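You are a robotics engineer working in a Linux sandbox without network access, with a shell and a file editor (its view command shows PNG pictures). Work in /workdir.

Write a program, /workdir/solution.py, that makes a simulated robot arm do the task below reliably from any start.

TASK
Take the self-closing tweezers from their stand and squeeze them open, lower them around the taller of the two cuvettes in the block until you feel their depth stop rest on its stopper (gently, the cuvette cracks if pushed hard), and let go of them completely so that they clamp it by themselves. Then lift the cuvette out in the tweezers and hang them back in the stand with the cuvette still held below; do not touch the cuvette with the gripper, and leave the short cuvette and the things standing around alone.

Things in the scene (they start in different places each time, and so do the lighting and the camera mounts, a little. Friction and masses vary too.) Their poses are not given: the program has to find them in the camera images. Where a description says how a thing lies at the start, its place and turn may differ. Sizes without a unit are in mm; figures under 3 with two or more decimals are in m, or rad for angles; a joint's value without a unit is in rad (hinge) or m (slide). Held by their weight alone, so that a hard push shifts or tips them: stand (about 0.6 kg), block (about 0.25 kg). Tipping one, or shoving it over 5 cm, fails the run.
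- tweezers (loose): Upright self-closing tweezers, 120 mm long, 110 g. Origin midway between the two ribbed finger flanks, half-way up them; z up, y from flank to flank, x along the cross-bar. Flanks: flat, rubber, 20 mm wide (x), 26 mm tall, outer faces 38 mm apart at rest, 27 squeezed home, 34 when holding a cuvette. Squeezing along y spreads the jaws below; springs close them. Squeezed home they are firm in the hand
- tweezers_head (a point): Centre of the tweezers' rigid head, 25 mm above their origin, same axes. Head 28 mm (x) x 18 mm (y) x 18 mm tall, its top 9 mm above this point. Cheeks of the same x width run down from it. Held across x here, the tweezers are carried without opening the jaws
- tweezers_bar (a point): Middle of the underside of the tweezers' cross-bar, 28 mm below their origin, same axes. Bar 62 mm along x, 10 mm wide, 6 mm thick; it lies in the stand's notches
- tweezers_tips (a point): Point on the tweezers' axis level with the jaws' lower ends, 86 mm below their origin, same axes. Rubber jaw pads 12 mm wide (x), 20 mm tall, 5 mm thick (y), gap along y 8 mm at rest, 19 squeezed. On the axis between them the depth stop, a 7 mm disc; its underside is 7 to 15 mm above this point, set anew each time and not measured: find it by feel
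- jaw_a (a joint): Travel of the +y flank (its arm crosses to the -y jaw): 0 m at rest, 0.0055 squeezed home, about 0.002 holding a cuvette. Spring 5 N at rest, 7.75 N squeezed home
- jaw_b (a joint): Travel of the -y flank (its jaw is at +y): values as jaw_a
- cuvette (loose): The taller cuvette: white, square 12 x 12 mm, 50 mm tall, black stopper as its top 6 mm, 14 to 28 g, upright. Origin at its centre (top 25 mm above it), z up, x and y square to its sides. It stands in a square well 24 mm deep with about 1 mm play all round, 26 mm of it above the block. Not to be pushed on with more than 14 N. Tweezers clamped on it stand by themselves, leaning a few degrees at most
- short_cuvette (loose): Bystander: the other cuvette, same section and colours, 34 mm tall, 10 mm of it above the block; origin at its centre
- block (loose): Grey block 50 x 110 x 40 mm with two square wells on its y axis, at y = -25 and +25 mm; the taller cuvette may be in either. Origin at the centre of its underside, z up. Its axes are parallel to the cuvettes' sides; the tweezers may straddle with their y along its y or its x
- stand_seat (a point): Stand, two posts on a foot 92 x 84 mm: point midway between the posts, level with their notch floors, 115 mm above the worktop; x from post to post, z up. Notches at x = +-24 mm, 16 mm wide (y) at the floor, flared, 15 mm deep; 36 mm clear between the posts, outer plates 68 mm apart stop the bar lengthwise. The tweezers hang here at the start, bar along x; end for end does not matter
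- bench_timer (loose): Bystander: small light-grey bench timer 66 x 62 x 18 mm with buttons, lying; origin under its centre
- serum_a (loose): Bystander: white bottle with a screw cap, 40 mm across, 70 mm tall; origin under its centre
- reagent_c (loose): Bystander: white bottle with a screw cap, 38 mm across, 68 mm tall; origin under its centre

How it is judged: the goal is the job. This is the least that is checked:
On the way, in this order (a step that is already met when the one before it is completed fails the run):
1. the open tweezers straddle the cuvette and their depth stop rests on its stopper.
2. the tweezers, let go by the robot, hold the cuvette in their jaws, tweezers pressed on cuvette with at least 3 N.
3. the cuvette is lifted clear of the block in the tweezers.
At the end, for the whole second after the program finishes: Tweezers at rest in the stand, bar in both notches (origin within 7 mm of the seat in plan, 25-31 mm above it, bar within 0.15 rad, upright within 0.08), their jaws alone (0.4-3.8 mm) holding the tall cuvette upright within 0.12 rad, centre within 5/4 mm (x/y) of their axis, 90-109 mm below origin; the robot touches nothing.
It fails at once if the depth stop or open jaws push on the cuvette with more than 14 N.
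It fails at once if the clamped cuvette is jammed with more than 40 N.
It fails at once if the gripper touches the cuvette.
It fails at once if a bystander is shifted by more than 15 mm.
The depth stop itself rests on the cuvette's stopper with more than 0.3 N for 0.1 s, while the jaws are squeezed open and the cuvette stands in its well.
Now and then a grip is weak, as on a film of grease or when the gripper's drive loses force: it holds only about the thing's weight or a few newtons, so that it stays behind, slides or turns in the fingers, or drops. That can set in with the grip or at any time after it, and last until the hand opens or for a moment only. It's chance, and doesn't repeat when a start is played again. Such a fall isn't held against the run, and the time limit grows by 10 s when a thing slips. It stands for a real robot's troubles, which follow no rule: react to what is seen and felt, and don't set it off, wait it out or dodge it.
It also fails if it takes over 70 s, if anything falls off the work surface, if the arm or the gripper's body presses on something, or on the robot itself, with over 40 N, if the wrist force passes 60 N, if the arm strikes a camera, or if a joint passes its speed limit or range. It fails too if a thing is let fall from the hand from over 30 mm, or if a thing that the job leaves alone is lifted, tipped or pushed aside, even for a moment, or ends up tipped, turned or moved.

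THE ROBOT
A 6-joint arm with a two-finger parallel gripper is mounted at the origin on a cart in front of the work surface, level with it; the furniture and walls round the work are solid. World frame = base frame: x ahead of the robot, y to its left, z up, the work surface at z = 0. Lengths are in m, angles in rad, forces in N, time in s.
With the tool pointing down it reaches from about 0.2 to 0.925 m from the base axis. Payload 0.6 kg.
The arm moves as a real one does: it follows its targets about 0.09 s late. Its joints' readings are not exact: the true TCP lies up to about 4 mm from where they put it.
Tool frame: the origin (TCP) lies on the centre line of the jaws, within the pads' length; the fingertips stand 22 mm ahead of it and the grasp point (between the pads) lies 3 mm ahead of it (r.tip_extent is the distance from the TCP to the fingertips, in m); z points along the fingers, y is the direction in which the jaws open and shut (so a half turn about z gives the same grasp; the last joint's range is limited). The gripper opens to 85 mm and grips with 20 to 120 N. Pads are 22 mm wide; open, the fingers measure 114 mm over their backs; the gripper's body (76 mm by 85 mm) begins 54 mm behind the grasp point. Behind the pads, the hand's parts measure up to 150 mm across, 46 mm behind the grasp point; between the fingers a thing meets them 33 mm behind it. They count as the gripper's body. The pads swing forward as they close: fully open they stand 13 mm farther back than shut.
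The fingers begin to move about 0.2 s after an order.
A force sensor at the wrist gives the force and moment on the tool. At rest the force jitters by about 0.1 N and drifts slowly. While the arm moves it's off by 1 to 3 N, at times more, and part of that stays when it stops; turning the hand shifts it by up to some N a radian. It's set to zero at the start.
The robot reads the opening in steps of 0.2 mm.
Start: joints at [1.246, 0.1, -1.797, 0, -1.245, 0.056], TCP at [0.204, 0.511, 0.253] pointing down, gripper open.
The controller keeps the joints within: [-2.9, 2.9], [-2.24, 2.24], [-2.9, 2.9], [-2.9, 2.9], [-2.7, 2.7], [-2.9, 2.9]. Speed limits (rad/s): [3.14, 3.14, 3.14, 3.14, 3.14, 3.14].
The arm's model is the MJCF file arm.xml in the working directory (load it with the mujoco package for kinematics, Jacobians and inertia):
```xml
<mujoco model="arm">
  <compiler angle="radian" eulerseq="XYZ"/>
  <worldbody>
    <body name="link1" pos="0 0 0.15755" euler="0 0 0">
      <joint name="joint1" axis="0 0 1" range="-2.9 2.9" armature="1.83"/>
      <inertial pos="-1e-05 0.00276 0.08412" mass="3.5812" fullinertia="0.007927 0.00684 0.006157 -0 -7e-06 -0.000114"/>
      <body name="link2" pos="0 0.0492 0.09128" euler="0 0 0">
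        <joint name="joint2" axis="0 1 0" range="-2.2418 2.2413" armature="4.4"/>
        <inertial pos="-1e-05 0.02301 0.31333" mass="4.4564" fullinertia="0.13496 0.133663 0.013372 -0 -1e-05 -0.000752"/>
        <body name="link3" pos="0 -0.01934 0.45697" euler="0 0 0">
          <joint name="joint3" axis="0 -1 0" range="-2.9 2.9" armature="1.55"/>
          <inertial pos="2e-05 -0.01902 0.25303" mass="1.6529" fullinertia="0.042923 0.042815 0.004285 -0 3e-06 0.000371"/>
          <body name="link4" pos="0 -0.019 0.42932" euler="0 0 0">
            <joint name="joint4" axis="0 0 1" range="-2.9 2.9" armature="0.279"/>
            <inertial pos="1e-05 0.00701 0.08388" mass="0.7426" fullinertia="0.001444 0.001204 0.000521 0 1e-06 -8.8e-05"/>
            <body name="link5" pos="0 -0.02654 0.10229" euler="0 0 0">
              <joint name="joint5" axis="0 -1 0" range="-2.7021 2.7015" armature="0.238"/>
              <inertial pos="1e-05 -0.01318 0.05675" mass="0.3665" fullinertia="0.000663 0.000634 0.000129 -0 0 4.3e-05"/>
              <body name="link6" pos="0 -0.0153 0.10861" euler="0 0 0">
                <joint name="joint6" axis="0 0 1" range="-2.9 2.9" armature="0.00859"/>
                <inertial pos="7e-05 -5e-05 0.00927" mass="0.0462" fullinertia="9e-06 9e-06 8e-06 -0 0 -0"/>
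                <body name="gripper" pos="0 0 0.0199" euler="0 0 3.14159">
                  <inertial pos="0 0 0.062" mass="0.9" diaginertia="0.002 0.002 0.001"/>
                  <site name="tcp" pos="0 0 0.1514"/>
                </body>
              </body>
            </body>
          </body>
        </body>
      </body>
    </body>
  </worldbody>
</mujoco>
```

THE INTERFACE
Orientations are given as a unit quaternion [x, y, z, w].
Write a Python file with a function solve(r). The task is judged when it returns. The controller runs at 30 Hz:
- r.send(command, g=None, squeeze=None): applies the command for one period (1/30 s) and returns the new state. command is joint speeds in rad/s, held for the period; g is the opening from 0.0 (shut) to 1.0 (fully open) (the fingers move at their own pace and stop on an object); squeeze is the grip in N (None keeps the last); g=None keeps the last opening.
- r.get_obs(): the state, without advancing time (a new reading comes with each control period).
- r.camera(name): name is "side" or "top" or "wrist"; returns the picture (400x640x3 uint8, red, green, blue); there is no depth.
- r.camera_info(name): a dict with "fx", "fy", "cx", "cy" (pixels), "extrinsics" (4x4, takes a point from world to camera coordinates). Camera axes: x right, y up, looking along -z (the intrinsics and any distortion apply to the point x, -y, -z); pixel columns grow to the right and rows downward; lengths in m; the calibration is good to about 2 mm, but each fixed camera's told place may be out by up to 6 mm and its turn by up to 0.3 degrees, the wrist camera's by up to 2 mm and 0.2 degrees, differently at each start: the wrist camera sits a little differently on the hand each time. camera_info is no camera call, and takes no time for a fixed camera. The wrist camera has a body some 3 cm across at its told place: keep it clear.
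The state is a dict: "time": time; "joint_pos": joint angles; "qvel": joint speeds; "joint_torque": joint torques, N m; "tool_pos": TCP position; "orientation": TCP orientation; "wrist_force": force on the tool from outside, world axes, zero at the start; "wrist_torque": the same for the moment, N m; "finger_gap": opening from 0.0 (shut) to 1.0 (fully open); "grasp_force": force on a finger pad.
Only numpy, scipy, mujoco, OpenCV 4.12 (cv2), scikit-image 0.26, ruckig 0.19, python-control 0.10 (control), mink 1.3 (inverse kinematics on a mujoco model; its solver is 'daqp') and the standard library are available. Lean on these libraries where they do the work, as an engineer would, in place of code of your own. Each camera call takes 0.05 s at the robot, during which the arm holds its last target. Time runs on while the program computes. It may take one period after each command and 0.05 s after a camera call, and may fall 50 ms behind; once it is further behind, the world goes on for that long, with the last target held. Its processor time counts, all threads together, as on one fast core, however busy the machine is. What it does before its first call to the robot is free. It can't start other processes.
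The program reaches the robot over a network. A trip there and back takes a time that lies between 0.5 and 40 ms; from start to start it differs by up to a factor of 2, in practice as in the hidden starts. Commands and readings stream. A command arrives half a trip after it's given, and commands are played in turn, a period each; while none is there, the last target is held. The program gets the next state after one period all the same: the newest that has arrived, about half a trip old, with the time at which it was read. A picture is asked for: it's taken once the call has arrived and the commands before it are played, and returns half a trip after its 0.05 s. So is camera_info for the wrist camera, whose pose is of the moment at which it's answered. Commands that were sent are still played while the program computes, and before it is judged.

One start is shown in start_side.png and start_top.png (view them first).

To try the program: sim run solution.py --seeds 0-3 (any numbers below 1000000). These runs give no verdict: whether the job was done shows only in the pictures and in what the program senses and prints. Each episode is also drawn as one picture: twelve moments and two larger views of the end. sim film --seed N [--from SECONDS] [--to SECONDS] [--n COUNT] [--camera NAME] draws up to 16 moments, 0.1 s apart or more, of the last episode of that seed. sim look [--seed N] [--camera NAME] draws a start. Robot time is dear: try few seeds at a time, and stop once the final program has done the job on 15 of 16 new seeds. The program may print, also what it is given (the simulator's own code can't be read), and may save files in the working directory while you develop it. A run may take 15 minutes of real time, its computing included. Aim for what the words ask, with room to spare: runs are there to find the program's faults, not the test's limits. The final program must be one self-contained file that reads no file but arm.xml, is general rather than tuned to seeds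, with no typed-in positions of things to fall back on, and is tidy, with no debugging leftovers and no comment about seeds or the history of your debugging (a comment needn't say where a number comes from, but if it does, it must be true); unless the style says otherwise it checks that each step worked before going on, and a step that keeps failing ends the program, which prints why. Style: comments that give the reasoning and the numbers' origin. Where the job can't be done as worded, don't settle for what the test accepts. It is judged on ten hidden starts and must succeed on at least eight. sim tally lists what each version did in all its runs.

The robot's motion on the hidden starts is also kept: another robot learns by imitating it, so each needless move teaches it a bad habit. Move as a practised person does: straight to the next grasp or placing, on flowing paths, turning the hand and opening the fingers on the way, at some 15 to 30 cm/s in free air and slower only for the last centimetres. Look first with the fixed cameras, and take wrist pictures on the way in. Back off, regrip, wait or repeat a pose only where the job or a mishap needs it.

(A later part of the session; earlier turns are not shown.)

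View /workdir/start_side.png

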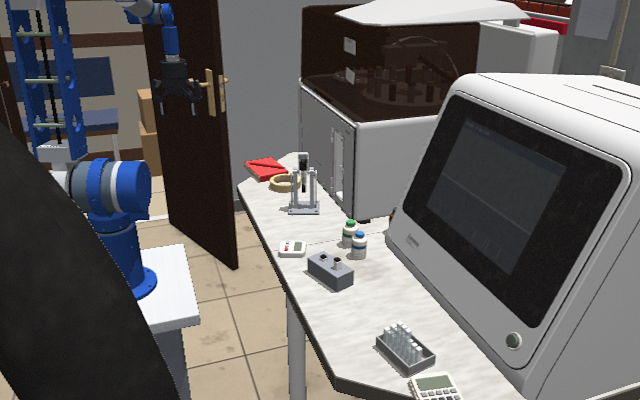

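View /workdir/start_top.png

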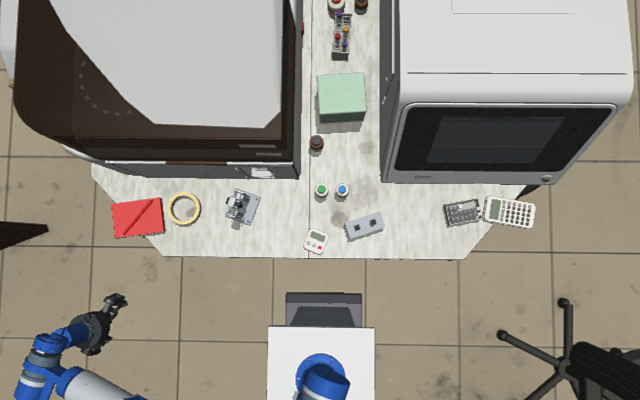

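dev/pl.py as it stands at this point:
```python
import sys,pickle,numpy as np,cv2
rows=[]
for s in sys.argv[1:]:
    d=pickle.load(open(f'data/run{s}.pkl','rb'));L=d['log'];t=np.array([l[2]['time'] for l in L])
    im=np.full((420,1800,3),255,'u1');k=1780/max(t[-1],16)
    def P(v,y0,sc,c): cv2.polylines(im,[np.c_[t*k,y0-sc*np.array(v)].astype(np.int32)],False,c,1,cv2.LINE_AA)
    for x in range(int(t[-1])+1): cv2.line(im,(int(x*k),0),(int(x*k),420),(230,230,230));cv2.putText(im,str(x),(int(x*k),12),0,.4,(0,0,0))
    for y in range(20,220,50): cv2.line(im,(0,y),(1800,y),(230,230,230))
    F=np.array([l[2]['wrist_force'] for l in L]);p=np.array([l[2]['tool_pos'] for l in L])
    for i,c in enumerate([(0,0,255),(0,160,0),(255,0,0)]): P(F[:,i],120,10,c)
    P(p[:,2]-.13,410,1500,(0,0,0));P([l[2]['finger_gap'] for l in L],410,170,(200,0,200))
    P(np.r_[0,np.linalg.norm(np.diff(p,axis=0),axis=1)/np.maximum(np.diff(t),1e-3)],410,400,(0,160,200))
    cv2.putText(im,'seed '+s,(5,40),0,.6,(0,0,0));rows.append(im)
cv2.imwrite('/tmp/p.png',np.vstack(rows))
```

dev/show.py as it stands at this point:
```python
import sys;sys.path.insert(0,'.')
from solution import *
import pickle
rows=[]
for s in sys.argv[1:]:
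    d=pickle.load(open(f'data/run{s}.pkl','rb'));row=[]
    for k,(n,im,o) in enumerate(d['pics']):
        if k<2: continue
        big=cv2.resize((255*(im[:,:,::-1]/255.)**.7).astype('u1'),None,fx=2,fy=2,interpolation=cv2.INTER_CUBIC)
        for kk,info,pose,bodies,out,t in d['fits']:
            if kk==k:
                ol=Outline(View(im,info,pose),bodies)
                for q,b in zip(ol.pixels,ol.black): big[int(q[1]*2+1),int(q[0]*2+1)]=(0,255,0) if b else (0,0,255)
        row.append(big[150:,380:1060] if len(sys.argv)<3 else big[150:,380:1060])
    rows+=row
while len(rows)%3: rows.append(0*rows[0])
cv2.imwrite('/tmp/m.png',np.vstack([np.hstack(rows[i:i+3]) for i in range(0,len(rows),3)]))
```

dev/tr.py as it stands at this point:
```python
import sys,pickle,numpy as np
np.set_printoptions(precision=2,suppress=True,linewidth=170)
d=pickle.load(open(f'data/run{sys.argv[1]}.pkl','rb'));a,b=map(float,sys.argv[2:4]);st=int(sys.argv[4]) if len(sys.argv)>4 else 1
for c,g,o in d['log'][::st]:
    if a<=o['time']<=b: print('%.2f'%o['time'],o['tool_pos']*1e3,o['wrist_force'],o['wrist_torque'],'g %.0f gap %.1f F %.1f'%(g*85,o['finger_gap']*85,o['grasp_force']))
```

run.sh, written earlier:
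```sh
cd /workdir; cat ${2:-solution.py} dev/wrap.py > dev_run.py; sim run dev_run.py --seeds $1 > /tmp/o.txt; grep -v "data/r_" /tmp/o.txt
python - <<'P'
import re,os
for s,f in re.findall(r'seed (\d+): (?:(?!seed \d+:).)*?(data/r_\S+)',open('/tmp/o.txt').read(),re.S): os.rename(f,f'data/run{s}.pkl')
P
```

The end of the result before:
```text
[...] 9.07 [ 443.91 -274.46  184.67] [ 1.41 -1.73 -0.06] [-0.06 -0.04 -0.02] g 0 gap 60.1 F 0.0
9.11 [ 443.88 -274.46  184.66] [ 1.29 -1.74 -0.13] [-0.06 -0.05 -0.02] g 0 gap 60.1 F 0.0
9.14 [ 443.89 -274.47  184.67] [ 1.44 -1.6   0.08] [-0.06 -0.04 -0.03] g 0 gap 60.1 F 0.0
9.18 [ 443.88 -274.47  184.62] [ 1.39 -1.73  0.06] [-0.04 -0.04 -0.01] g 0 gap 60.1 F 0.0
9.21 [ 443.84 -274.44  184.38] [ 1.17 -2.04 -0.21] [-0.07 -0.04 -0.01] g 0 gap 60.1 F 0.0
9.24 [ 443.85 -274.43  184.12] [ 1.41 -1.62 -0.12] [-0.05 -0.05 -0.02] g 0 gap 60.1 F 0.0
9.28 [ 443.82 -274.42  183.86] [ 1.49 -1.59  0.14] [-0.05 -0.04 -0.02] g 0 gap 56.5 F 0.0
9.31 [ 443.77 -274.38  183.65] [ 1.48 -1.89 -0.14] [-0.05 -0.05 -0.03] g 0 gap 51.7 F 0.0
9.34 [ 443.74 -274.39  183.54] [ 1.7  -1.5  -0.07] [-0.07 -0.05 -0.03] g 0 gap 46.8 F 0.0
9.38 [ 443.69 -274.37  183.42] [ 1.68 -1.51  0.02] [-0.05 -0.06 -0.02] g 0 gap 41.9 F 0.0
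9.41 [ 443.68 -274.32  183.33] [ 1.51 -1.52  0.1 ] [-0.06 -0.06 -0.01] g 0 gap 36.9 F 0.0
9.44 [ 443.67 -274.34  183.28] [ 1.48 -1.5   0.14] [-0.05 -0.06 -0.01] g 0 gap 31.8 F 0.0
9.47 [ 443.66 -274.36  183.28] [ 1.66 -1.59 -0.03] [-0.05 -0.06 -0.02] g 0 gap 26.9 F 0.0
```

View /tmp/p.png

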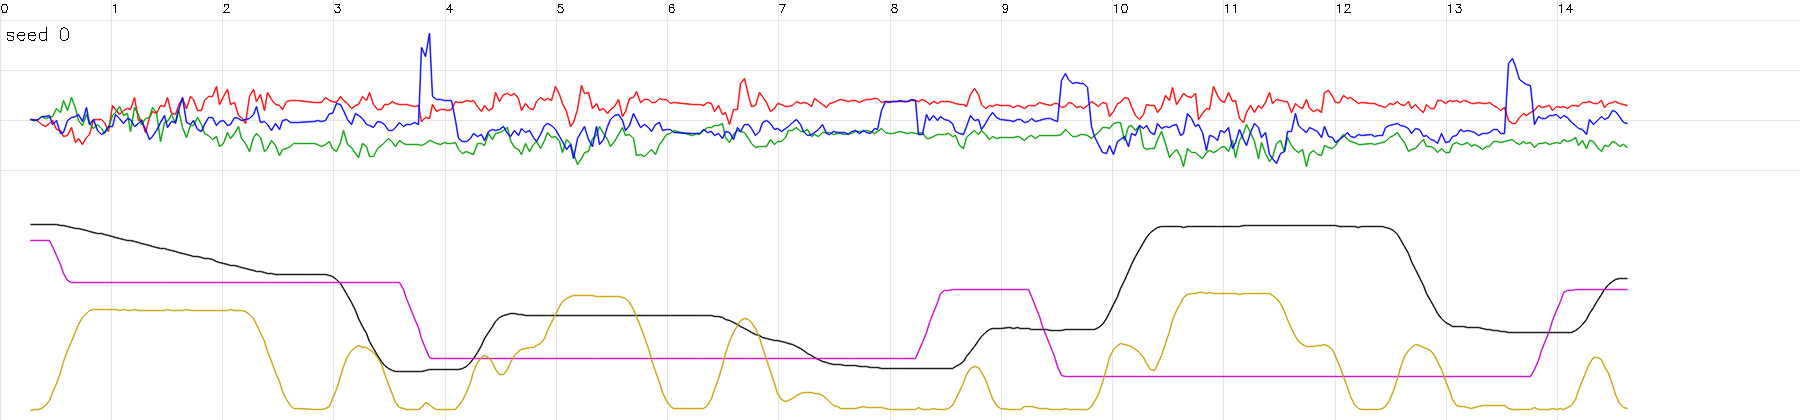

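```bash
cd /workdir; bash dev/run.sh 1-5; bash dev/run.sh 14;  python dev/pl.py 1 2 3 4 5 14; python dev/show.py 4 14
```

View /tmp/p.png

View /tmp/m.png

```text
seed 1: ran (16.48 s, 0.31 s of it while the program computed)
  peaks (forces smoothed over 0.04 s; joint_speed as a share of its limit): {'wrist_N': 5.59, 'joint_speed': 0.36}
  printed:
    top [ 0.5025 -0.1725  0.143 ] 0.3490658503988659 [0.4475 0.16   0.    ] -0.17453292519943295 0.0
    stand [ 0.5041 -0.1843  0.1438  0.3687  0.0001  0.0001  0.0018 -0.0001] 0.8586206896551725
    grip 0.02570005854800937 41.97791397571564
    block 1 [ 0.4543  0.1506  0.0007 -0.2004 -0.0001  0.0001 -0.0003 -0.0001] 0.8587786259541985
    block -1 [ 0.4543  0.1506  0.0007 -0.2008 -0.0008 -0.      0.0007 -0.0001] 0.7099236641221374
    touch True -0.008490798814437317
    clamped [-0.0006 -0.0003  0.0002 -0.0008 -0.001   0.001   0.0014] 0.883495145631068
    grip 0.016509309133489462 62.7544891834259
    seat True 0.0031224097563576636
    stand [ 0.5036 -0.1843  0.1435  0.3701  0.0005 -0.0006 -0.0019  0.0014] 0.9061371841155235
seed 2: ran (15.77 s, 0.3 s of it while the program computed)
  peaks (forces smoothed over 0.04 s; joint_speed as a share of its limit): {'wrist_N': 6.25, 'joint_speed': 0.27}
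  printed:
    top [0.475 0.16  0.143] -0.3490658503988659 [ 0.5525 -0.13    0.    ] -0.08726646259971647 0.023528011618726856
    stand [ 0.471   0.1544  0.1432 -0.3207 -0.0008  0.0003 -0.0042 -0.0001] 0.8884892086330936
    grip 0.02570005854800937 41.97175920009613
    block 1 [ 0.5483 -0.1379  0.001  -0.1128 -0.0002  0.0002 -0.0001 -0.0001] 0.7748917748917749
    block -1 [ 0.5484 -0.1379  0.001  -0.115  -0.0002 -0.0005  0.0009  0.0007] 0.6060606060606061
    touch True -0.011067304363878122
    clamped [-0.0004 -0.0012  0.0005 -0.0004 -0.0004 -0.0051  0.0014] 0.9512195121951219
    grip 0.016509309133489462 62.59865999221802
    seat True 0.0003951438975591248
    stand [ 0.4707  0.1543  0.1441 -0.3196  0.0005 -0.0006  0.003   0.0014] 0.8602941176470589
seed 3: ran (17.71 s, 0.3 s of it while the program computed)
  peaks (forces smoothed over 0.04 s; joint_speed as a share of its limit): {'wrist_N': 5.59, 'joint_speed': 0.31}
  printed:
    top [ 0.505 -0.175  0.143] 0.08726646259971647 [0.485  0.2225 0.    ] -0.2617993877991494 0.08078928543528151
    stand [ 0.5035 -0.1724  0.1434  0.0749  0.      0.0003 -0.003  -0.0001] 0.9225352112676056
    grip 0.02570005854800937 41.921374797821045
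    block 1 [ 0.4834  0.2247  0.001  -0.2965 -0.0011  0.0012  0.001   0.0007] 0.6862745098039216
    block -1 [ 0.4833  0.2247  0.0008 -0.2978 -0.0001  0.0001 -0.0003  0.0002] 0.8117647058823529
    touch True -0.014426371568483892
    clamped [-0.0001 -0.0002 -0.0002 -0.0011 -0.0007  0.0007  0.0014] 0.9257425742574258
    grip 0.016509309133489462 62.53514528274536
    seat True -3.0198391942681813e-05
    stand [ 0.5035 -0.1724  0.1433  0.0724  0.0002 -0.0006 -0.0001  0.0014] 0.8960573476702509
seed 4: ran (16.45 s, 0.3 s of it while the program computed)
  peaks (forces smoothed over 0.04 s; joint_speed as a share of its limit): {'wrist_N': 4.86, 'joint_speed': 0.43}
  printed:
    top [0.515 0.195 0.143] -0.3490658503988659 [ 0.4875 -0.105   0.    ] 0.0 0.2714729276917634
    stand [ 0.5198  0.1923  0.1438 -0.3261 -0.0004  0.0005 -0.0004 -0.    ] 0.9007352941176471
    grip 0.02570005854800937 42.00831055641174
    block 1 [ 0.491  -0.1101  0.0013 -0.0052 -0.0006  0.     -0.0004 -0.0003] 0.8837209302325582
    block -1 [ 0.4909 -0.1102  0.0012 -0.0044 -0.0003 -0.0009 -0.0014  0.0001] 0.6465116279069767
    touch True -0.014430498842195466
    clamped [ 0.0008 -0.0003 -0.     -0.0002 -0.0009  0.0045  0.0015] 0.9157303370786517
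    grip 0.01633911007025761 61.95513725280762
    seat True -0.00047591593092968787
    stand [ 0.5195  0.1921  0.1436 -0.3277  0.0003 -0.0003  0.0032  0.0014] 0.8983739837398373
seed 5: ran (17.24 s, 0.29 s of it while the program computed)
  peaks (forces smoothed over 0.04 s; joint_speed as a share of its limit): {'wrist_N': 5.74, 'joint_speed': 0.29}
  printed:
    top [ 0.495  -0.2525  0.143 ] -0.17453292519943295 [0.455 0.16  0.   ] -0.5235987755982988 0.0
    stand [ 0.495  -0.2593  0.1435 -0.1668 -0.0002  0.0003  0.0002 -0.0001] 0.9
    grip 0.02570005854800937 42.10950493812561
    block 1 [ 0.4532  0.1574  0.0006 -0.5296 -0.0012  0.0012  0.0006  0.0005] 0.6862745098039216
    block -1 [ 0.4532  0.1574  0.0006 -0.5306 -0.0002  0.0001 -0.0003  0.0003] 0.8784313725490196
    touch True -0.008671689991587295
    clamped [-0.0006  0.      0.0003 -0.0008 -0.0009 -0.0012  0.0013] 0.912621359223301
    grip 0.016509309133489462 62.57363677024841
    seat True -0.0001367590969469923
    stand [ 0.4947 -0.2593  0.1432 -0.1648  0.0002 -0.0007 -0.005   0.0013] 0.9264705882352942
seed 1 drawn, picture: /workdir/pics/film_42_1.png
seed 2 drawn, picture: /workdir/pics/film_42_2.png
seed 3 drawn, picture: /workdir/pics/film_42_3.png
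seed 4 drawn, picture: /workdir/pics/film_42_4.png
seed 5 drawn, picture: /workdir/pics/film_42_5.png
5 run
seed 14: ran (15.81 s, 0.29 s of it while the program computed)
  peaks (forces smoothed over 0.04 s; joint_speed as a share of its limit): {'wrist_N': 5.08, 'joint_speed': 0.45}
  printed:
    top [ 0.5   -0.07   0.143] 0.3490658503988659 [0.5325 0.1125 0.    ] 0.08726646259971647 0.39158378745295214
    stand [ 0.5042 -0.0799  0.1438  0.2943 -0.0002  0.0006  0.0009 -0.    ] 0.82421875
    grip 0.02552985948477752 42.087398171424866
    block 1 [ 0.5312  0.102   0.0002  0.0956  0.0002  0.001  -0.0004  0.0002] 0.7908163265306123
    block -1 [ 0.5311  0.102   0.0001  0.0959 -0.0005  0.0001 -0.0002  0.0002] 0.9081632653061225
    touch True -0.012341169901726873
    clamped [-0.0002 -0.0009 -0.0005 -0.0012 -0.0017  0.0033  0.0013] 0.8648648648648649
    grip 0.01633911007025761 61.99883580207825
    seat True -0.0008392110923216844
    stand [ 0.5038 -0.0802  0.143   0.3024  0.0006 -0.0005 -0.0038  0.0014] 0.8791666666666667
seed 14 drawn, picture: /workdir/pics/film_43_14.png
1 run
```

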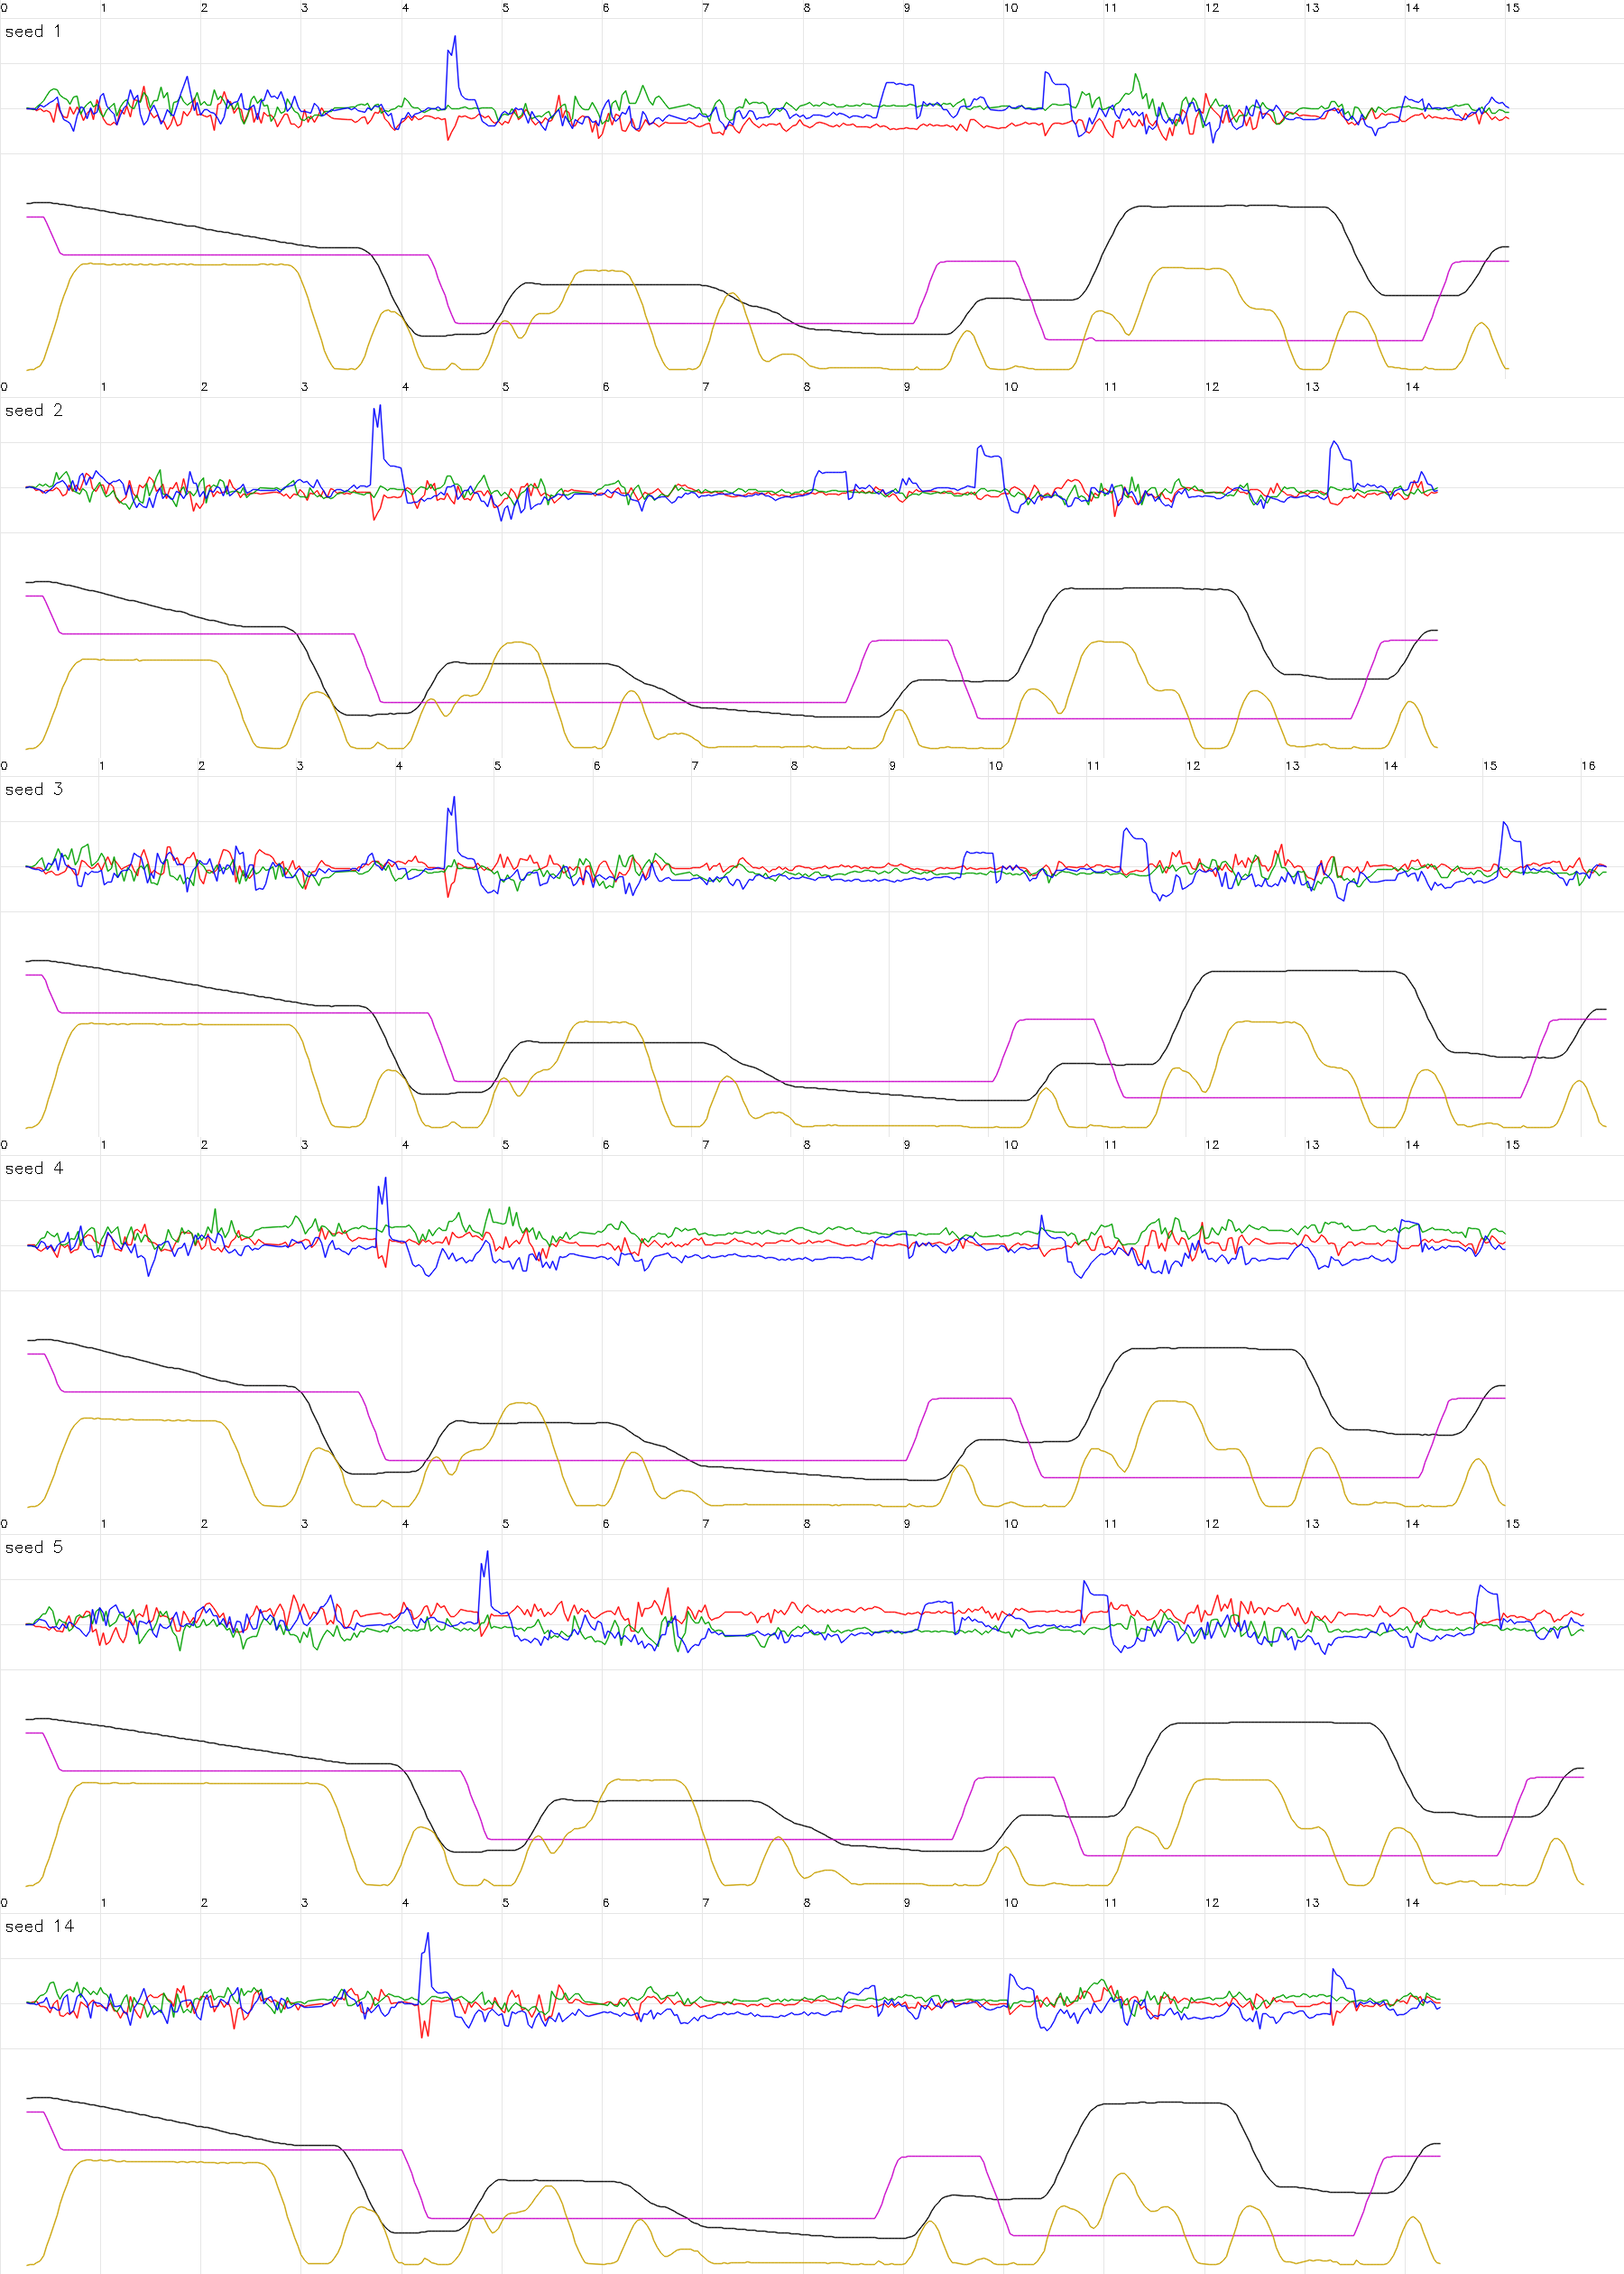

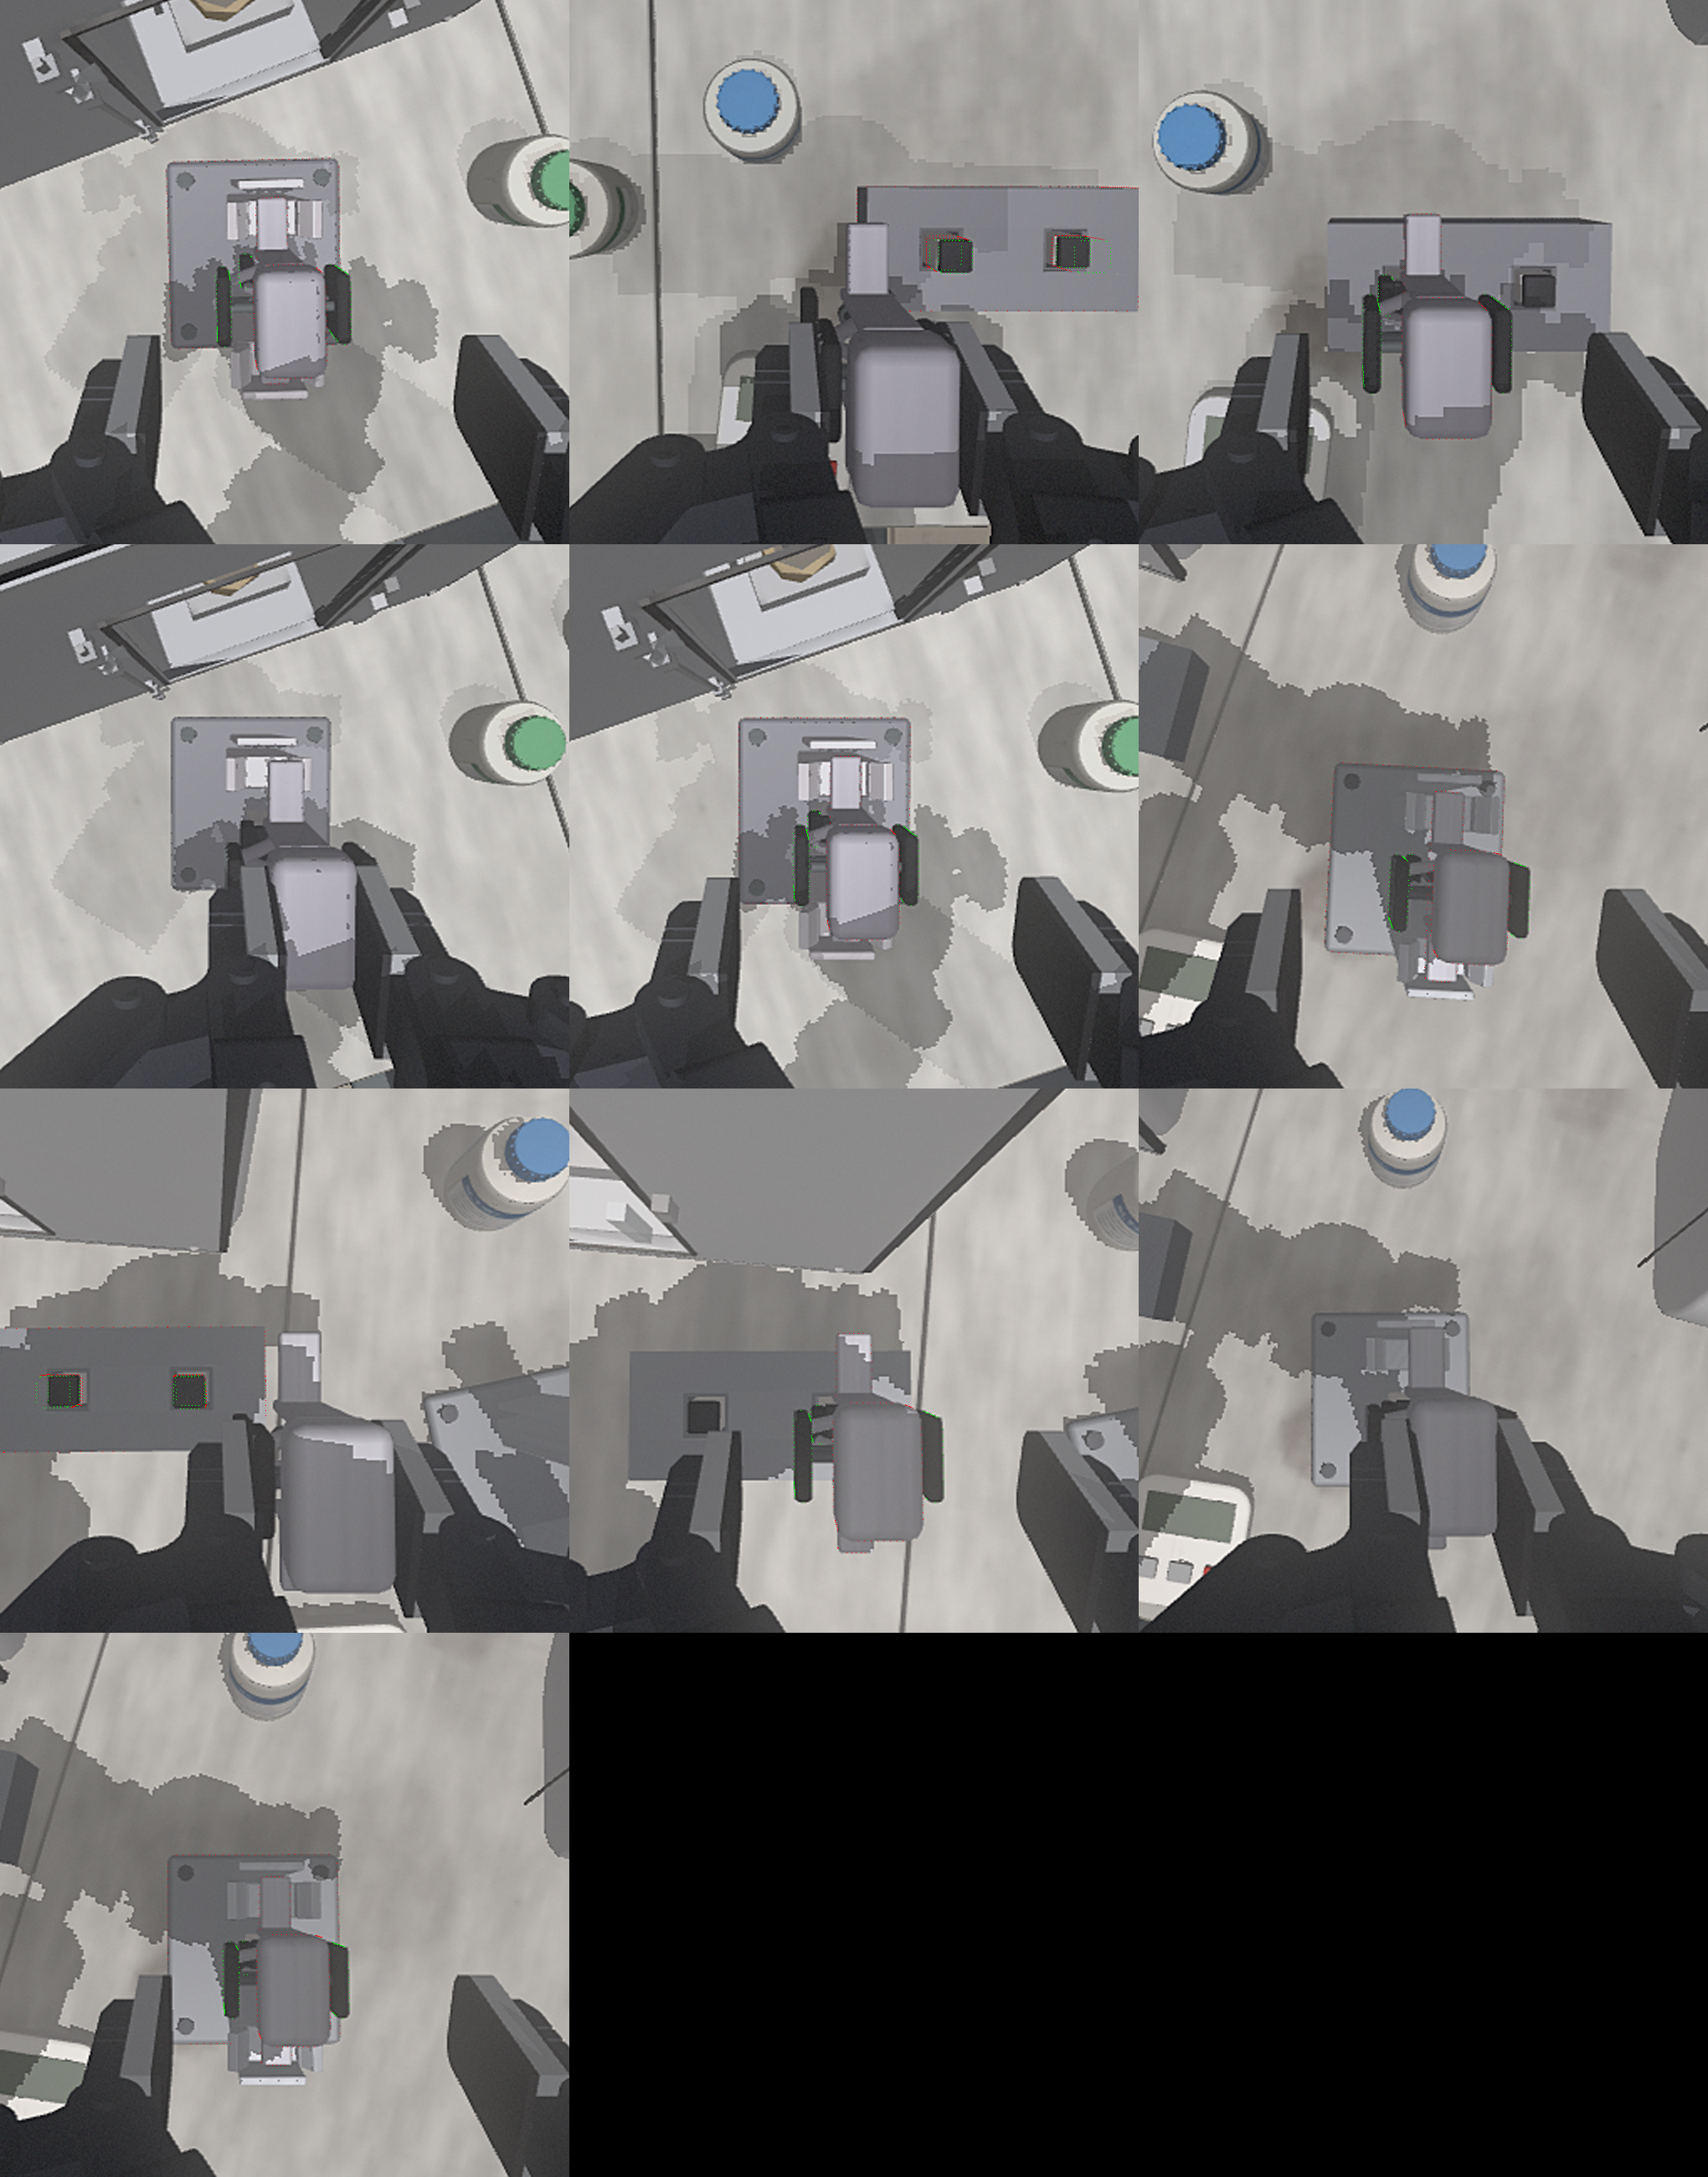

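```bash
cd /workdir; python dev/tr.py 1 10.3 11.3; python dev/tr.py 1 13.5 14.4; python dev/show.py 1
```

View /tmp/m.png

```text
10.32 [459.06 175.   181.5 ] [-1.65 -0.01 -0.13] [-0.01  0.02 -0.01] g 0 gap 31.8 F 0.0
10.35 [459.08 174.99 181.47] [-1.8   0.01 -0.04] [-0.    0.02 -0.02] g 0 gap 26.9 F 0.0
10.38 [459.07 174.99 181.45] [-1.67  0.06 -0.08] [ 0.01  0.01 -0.01] g 0 gap 22.0 F 0.0
10.42 [459.07 174.99 181.45] [-3.08 -0.25  4.09] [-0.03  0.13 -0.01] g 0 gap 17.2 F 29.4
10.45 [459.1  175.03 181.46] [-2.34  0.19  3.89] [ 0.01  0.09 -0.  ] g 0 gap 16.5 F 62.8
10.48 [459.14 175.07 181.51] [-1.72  0.46  2.91] [ 0.05  0.04 -0.  ] g 0 gap 16.5 F 62.8
10.52 [459.14 175.03 181.49] [-1.61  0.44  2.63] [ 0.04  0.04 -0.02] g 0 gap 16.5 F 62.8
10.55 [459.14 175.02 181.5 ] [-1.63  0.39  2.61] [ 0.02  0.05 -0.01] g 0 gap 16.5 F 62.8
10.58 [459.17 175.03 181.52] [-1.73  0.34  2.66] [ 0.02  0.04 -0.01] g 0 gap 16.5 F 62.8
10.62 [459.14 175.02 181.5 ] [-1.68  0.46  2.64] [ 0.02  0.05 -0.01] g 0 gap 16.5 F 62.8
10.65 [459.08 175.01 181.5 ] [-1.57  0.42  2.28] [ 0.03  0.01 -0.01] g 0 gap 16.5 F 62.8
10.68 [458.87 174.93 181.56] [-1.31  0.11 -1.24] [ 0.04 -0.08 -0.01] g 0 gap 16.5 F 62.3
10.72 [458.3  174.76 182.01] [-1.76  0.03 -1.81] [ 0.03 -0.02 -0.01] g 0 gap 16.5 F 62.3
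10.75 [457.82 174.59 183.28] [-1.28  0.6  -3.18] [ 0.07 -0.17 -0.02] g 0 gap 16.5 F 62.1
10.78 [457.54 174.48 185.62] [-1.35  1.83 -2.9 ] [ 0.06 -0.09 -0.  ] g 0 gap 16.5 F 62.0
10.82 [457.54 174.47 189.11] [-2.55  1.49 -2.51] [ 0.07 -0.09 -0.01] g 0 gap 16.5 F 62.0
10.85 [457.66 174.53 193.5 ] [-2.7   1.67 -1.07] [ 0.05 -0.01 -0.  ] g 0 gap 17.5 F 20.0
10.88 [457.91 174.63 198.55] [-2.3   0.03 -1.78] [ 0.02 -0.01 -0.01] g 0 gap 17.7 F 10.8
10.92 [458.19 174.76 203.92] [-1.57  0.92 -0.93] [-0.    0.05 -0.  ] g 0 gap 16.2 F 65.4
10.95 [458.46 174.93 209.38] [-1.17  1.25  0.08] [-0.   -0.01 -0.01] g 0 gap 16.2 F 65.3
10.98 [458.74 175.1  214.86] [-1.41 -0.16 -0.29] [-0.    0.   -0.01] g 0 gap 16.2 F 65.3
11.02 [458.88 175.18 220.17] [-2.21 -0.04 -0.96] [ 0.    0.01 -0.  ] g 0 gap 16.2 F 65.3
11.05 [459.   175.23 225.38] [-2.85  0.17  0.02] [-0.    0.   -0.01] g 0 gap 16.2 F 65.3
11.08 [459.03 175.23 230.43] [-3.26 -0.13  0.33] [ 0.    0.02 -0.02] g 0 gap 16.2 F 65.3
11.12 [459.01 175.22 235.17] [-1.49  0.42 -0.65] [ 0.05  0.03 -0.01] g 0 gap 16.2 F 65.3
11.15 [459.07 174.89 239.52] [-1.39  0.61 -1.18] [ 0.05  0.03 -0.01] g 0 gap 16.2 F 65.4
11.18 [459.25 174.   243.24] [-2.21  1.26 -0.07] [ 0.07  0.03 -0.02] g 0 gap 16.2 F 65.4
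11.22 [459.48 172.39 246.2 ] [-1.89  1.66 -0.2 ] [0.07 0.02 0.  ] g 0 gap 16.2 F 65.4
11.25 [459.78 169.9  248.23] [-1.16  1.5  -0.03] [ 0.08  0.01 -0.02] g 0 gap 16.2 F 65.4
11.28 [460.13 166.49 249.55] [-1.97  1.97 -0.79] [ 0.07  0.05 -0.01] g 0 gap 16.2 F 65.4
13.50 [ 504.08 -184.17  216.47] [-1.82  0.11 -1.22] [-0.  0.  0.] g 0 gap 16.2 F 65.5
13.53 [ 503.94 -184.13  211.21] [-1.52  0.09 -1.89] [-0.    0.01 -0.  ] g 0 gap 16.2 F 65.5
13.57 [ 503.85 -184.13  206.09] [-1.11 -0.69 -0.6 ] [-0.01  0.01 -0.01] g 0 gap 16.2 F 65.5
13.60 [ 503.81 -184.12  201.23] [-1.28 -1.11 -1.9 ] [ 0.   -0.01 -0.  ] g 0 gap 16.2 F 65.5
13.63 [ 503.73 -184.09  196.72] [-0.63 -0.54 -2.02] [-0.   -0.01 -0.01] g 0 gap 16.2 F 65.5
13.67 [ 503.66 -184.09  192.86] [ 0.03  0.05 -2.11] [ 0.01 -0.02  0.01] g 0 gap 16.2 F 65.5
13.70 [ 503.54 -184.06  189.66] [-1.18 -0.42 -3.07] [-0.01 -0.   -0.  ] g 0 gap 16.2 F 65.5
13.73 [ 503.47 -184.03  187.38] [-1.06  0.12 -2.23] [ 0.01 -0.    0.  ] g 0 gap 16.2 F 65.5
13.77 [ 503.44 -184.03  185.94] [-0.57 -0.1  -2.19] [-0.01  0.02  0.  ] g 0 gap 16.2 F 65.5
13.80 [ 503.55 -184.04  185.25] [-0.78 -0.43 -2.1 ] [ 0.    0.02 -0.01] g 0 gap 16.2 F 65.5
13.83 [ 503.77 -184.12  185.03] [-0.7  -0.14 -1.63] [0.01 0.03 0.  ] g 0 gap 16.2 F 65.5
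13.87 [ 504.06 -184.2   185.03] [-0.66  0.07 -1.51] [-0.01 -0.01  0.01] g 0 gap 16.2 F 65.5
13.90 [ 504.25 -184.3   185.05] [-0.89  0.03 -1.53] [-0.    0.01  0.01] g 0 gap 16.2 F 65.5
13.93 [ 504.46 -184.36  185.02] [-1.06  0.1  -1.47] [-0.01  0.    0.01] g 0 gap 16.2 F 65.5
13.97 [ 504.54 -184.4   184.92] [-1.47  0.15 -0.05] [0.02 0.03 0.01] g 0 gap 16.2 F 65.6
14.00 [ 504.67 -184.44  184.92] [-1.4   0.14  1.34] [0.05 0.05 0.01] g 60 gap 16.2 F 65.8
14.03 [ 504.68 -184.45  184.91] [-1.14  0.29  0.99] [ 0.06 -0.01  0.  ] g 60 gap 16.2 F 65.8
14.07 [ 504.66 -184.44  184.9 ] [-0.96  0.02  0.98] [ 0.03 -0.04 -0.01] g 60 gap 16.2 F 65.8
14.10 [ 504.64 -184.44  184.87] [-0.78  0.05  0.74] [-0.01 -0.1   0.01] g 60 gap 16.2 F 65.8
14.13 [ 504.62 -184.44  184.91] [-0.72 -0.05  0.61] [-0.01 -0.11  0.  ] g 60 gap 16.2 F 65.8
14.17 [ 504.54 -184.41  184.91] [-0.55 -0.11  1.02] [-0.02 -0.12 -0.01] g 60 gap 16.2 F 65.8
14.20 [ 504.33 -184.35  184.79] [-1.17  0.08 -0.37] [ 0.    0.03 -0.  ] g 60 gap 19.7 F 0.0
14.23 [ 504.32 -184.34  184.89] [-0.79 -0.    0.52] [-0.01 -0.02  0.01] g 60 gap 24.5 F 0.0
14.27 [ 504.24 -184.32  184.81] [-1.02 -0.02 -0.1 ] [ 0.    0.02 -0.01] g 60 gap 29.4 F 0.0
14.30 [ 504.24 -184.33  184.83] [-0.91 -0.05  0.05] [ 0.01  0.02 -0.01] g 60 gap 34.4 F 0.0
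14.33 [ 504.26 -184.32  184.87] [-1.1  -0.17  0.01] [0.01 0.01 0.  ] g 60 gap 39.3 F 0.0
14.37 [ 504.26 -184.34  184.86] [-1.17 -0.04 -0.02] [ 0.01  0.01 -0.  ] g 60 gap 44.3 F 0.0
14.40 [ 504.28 -184.32  184.86] [-1.04  0.01  0.1 ] [-0.    0.01  0.  ] g 60 gap 49.2 F 0.0
```

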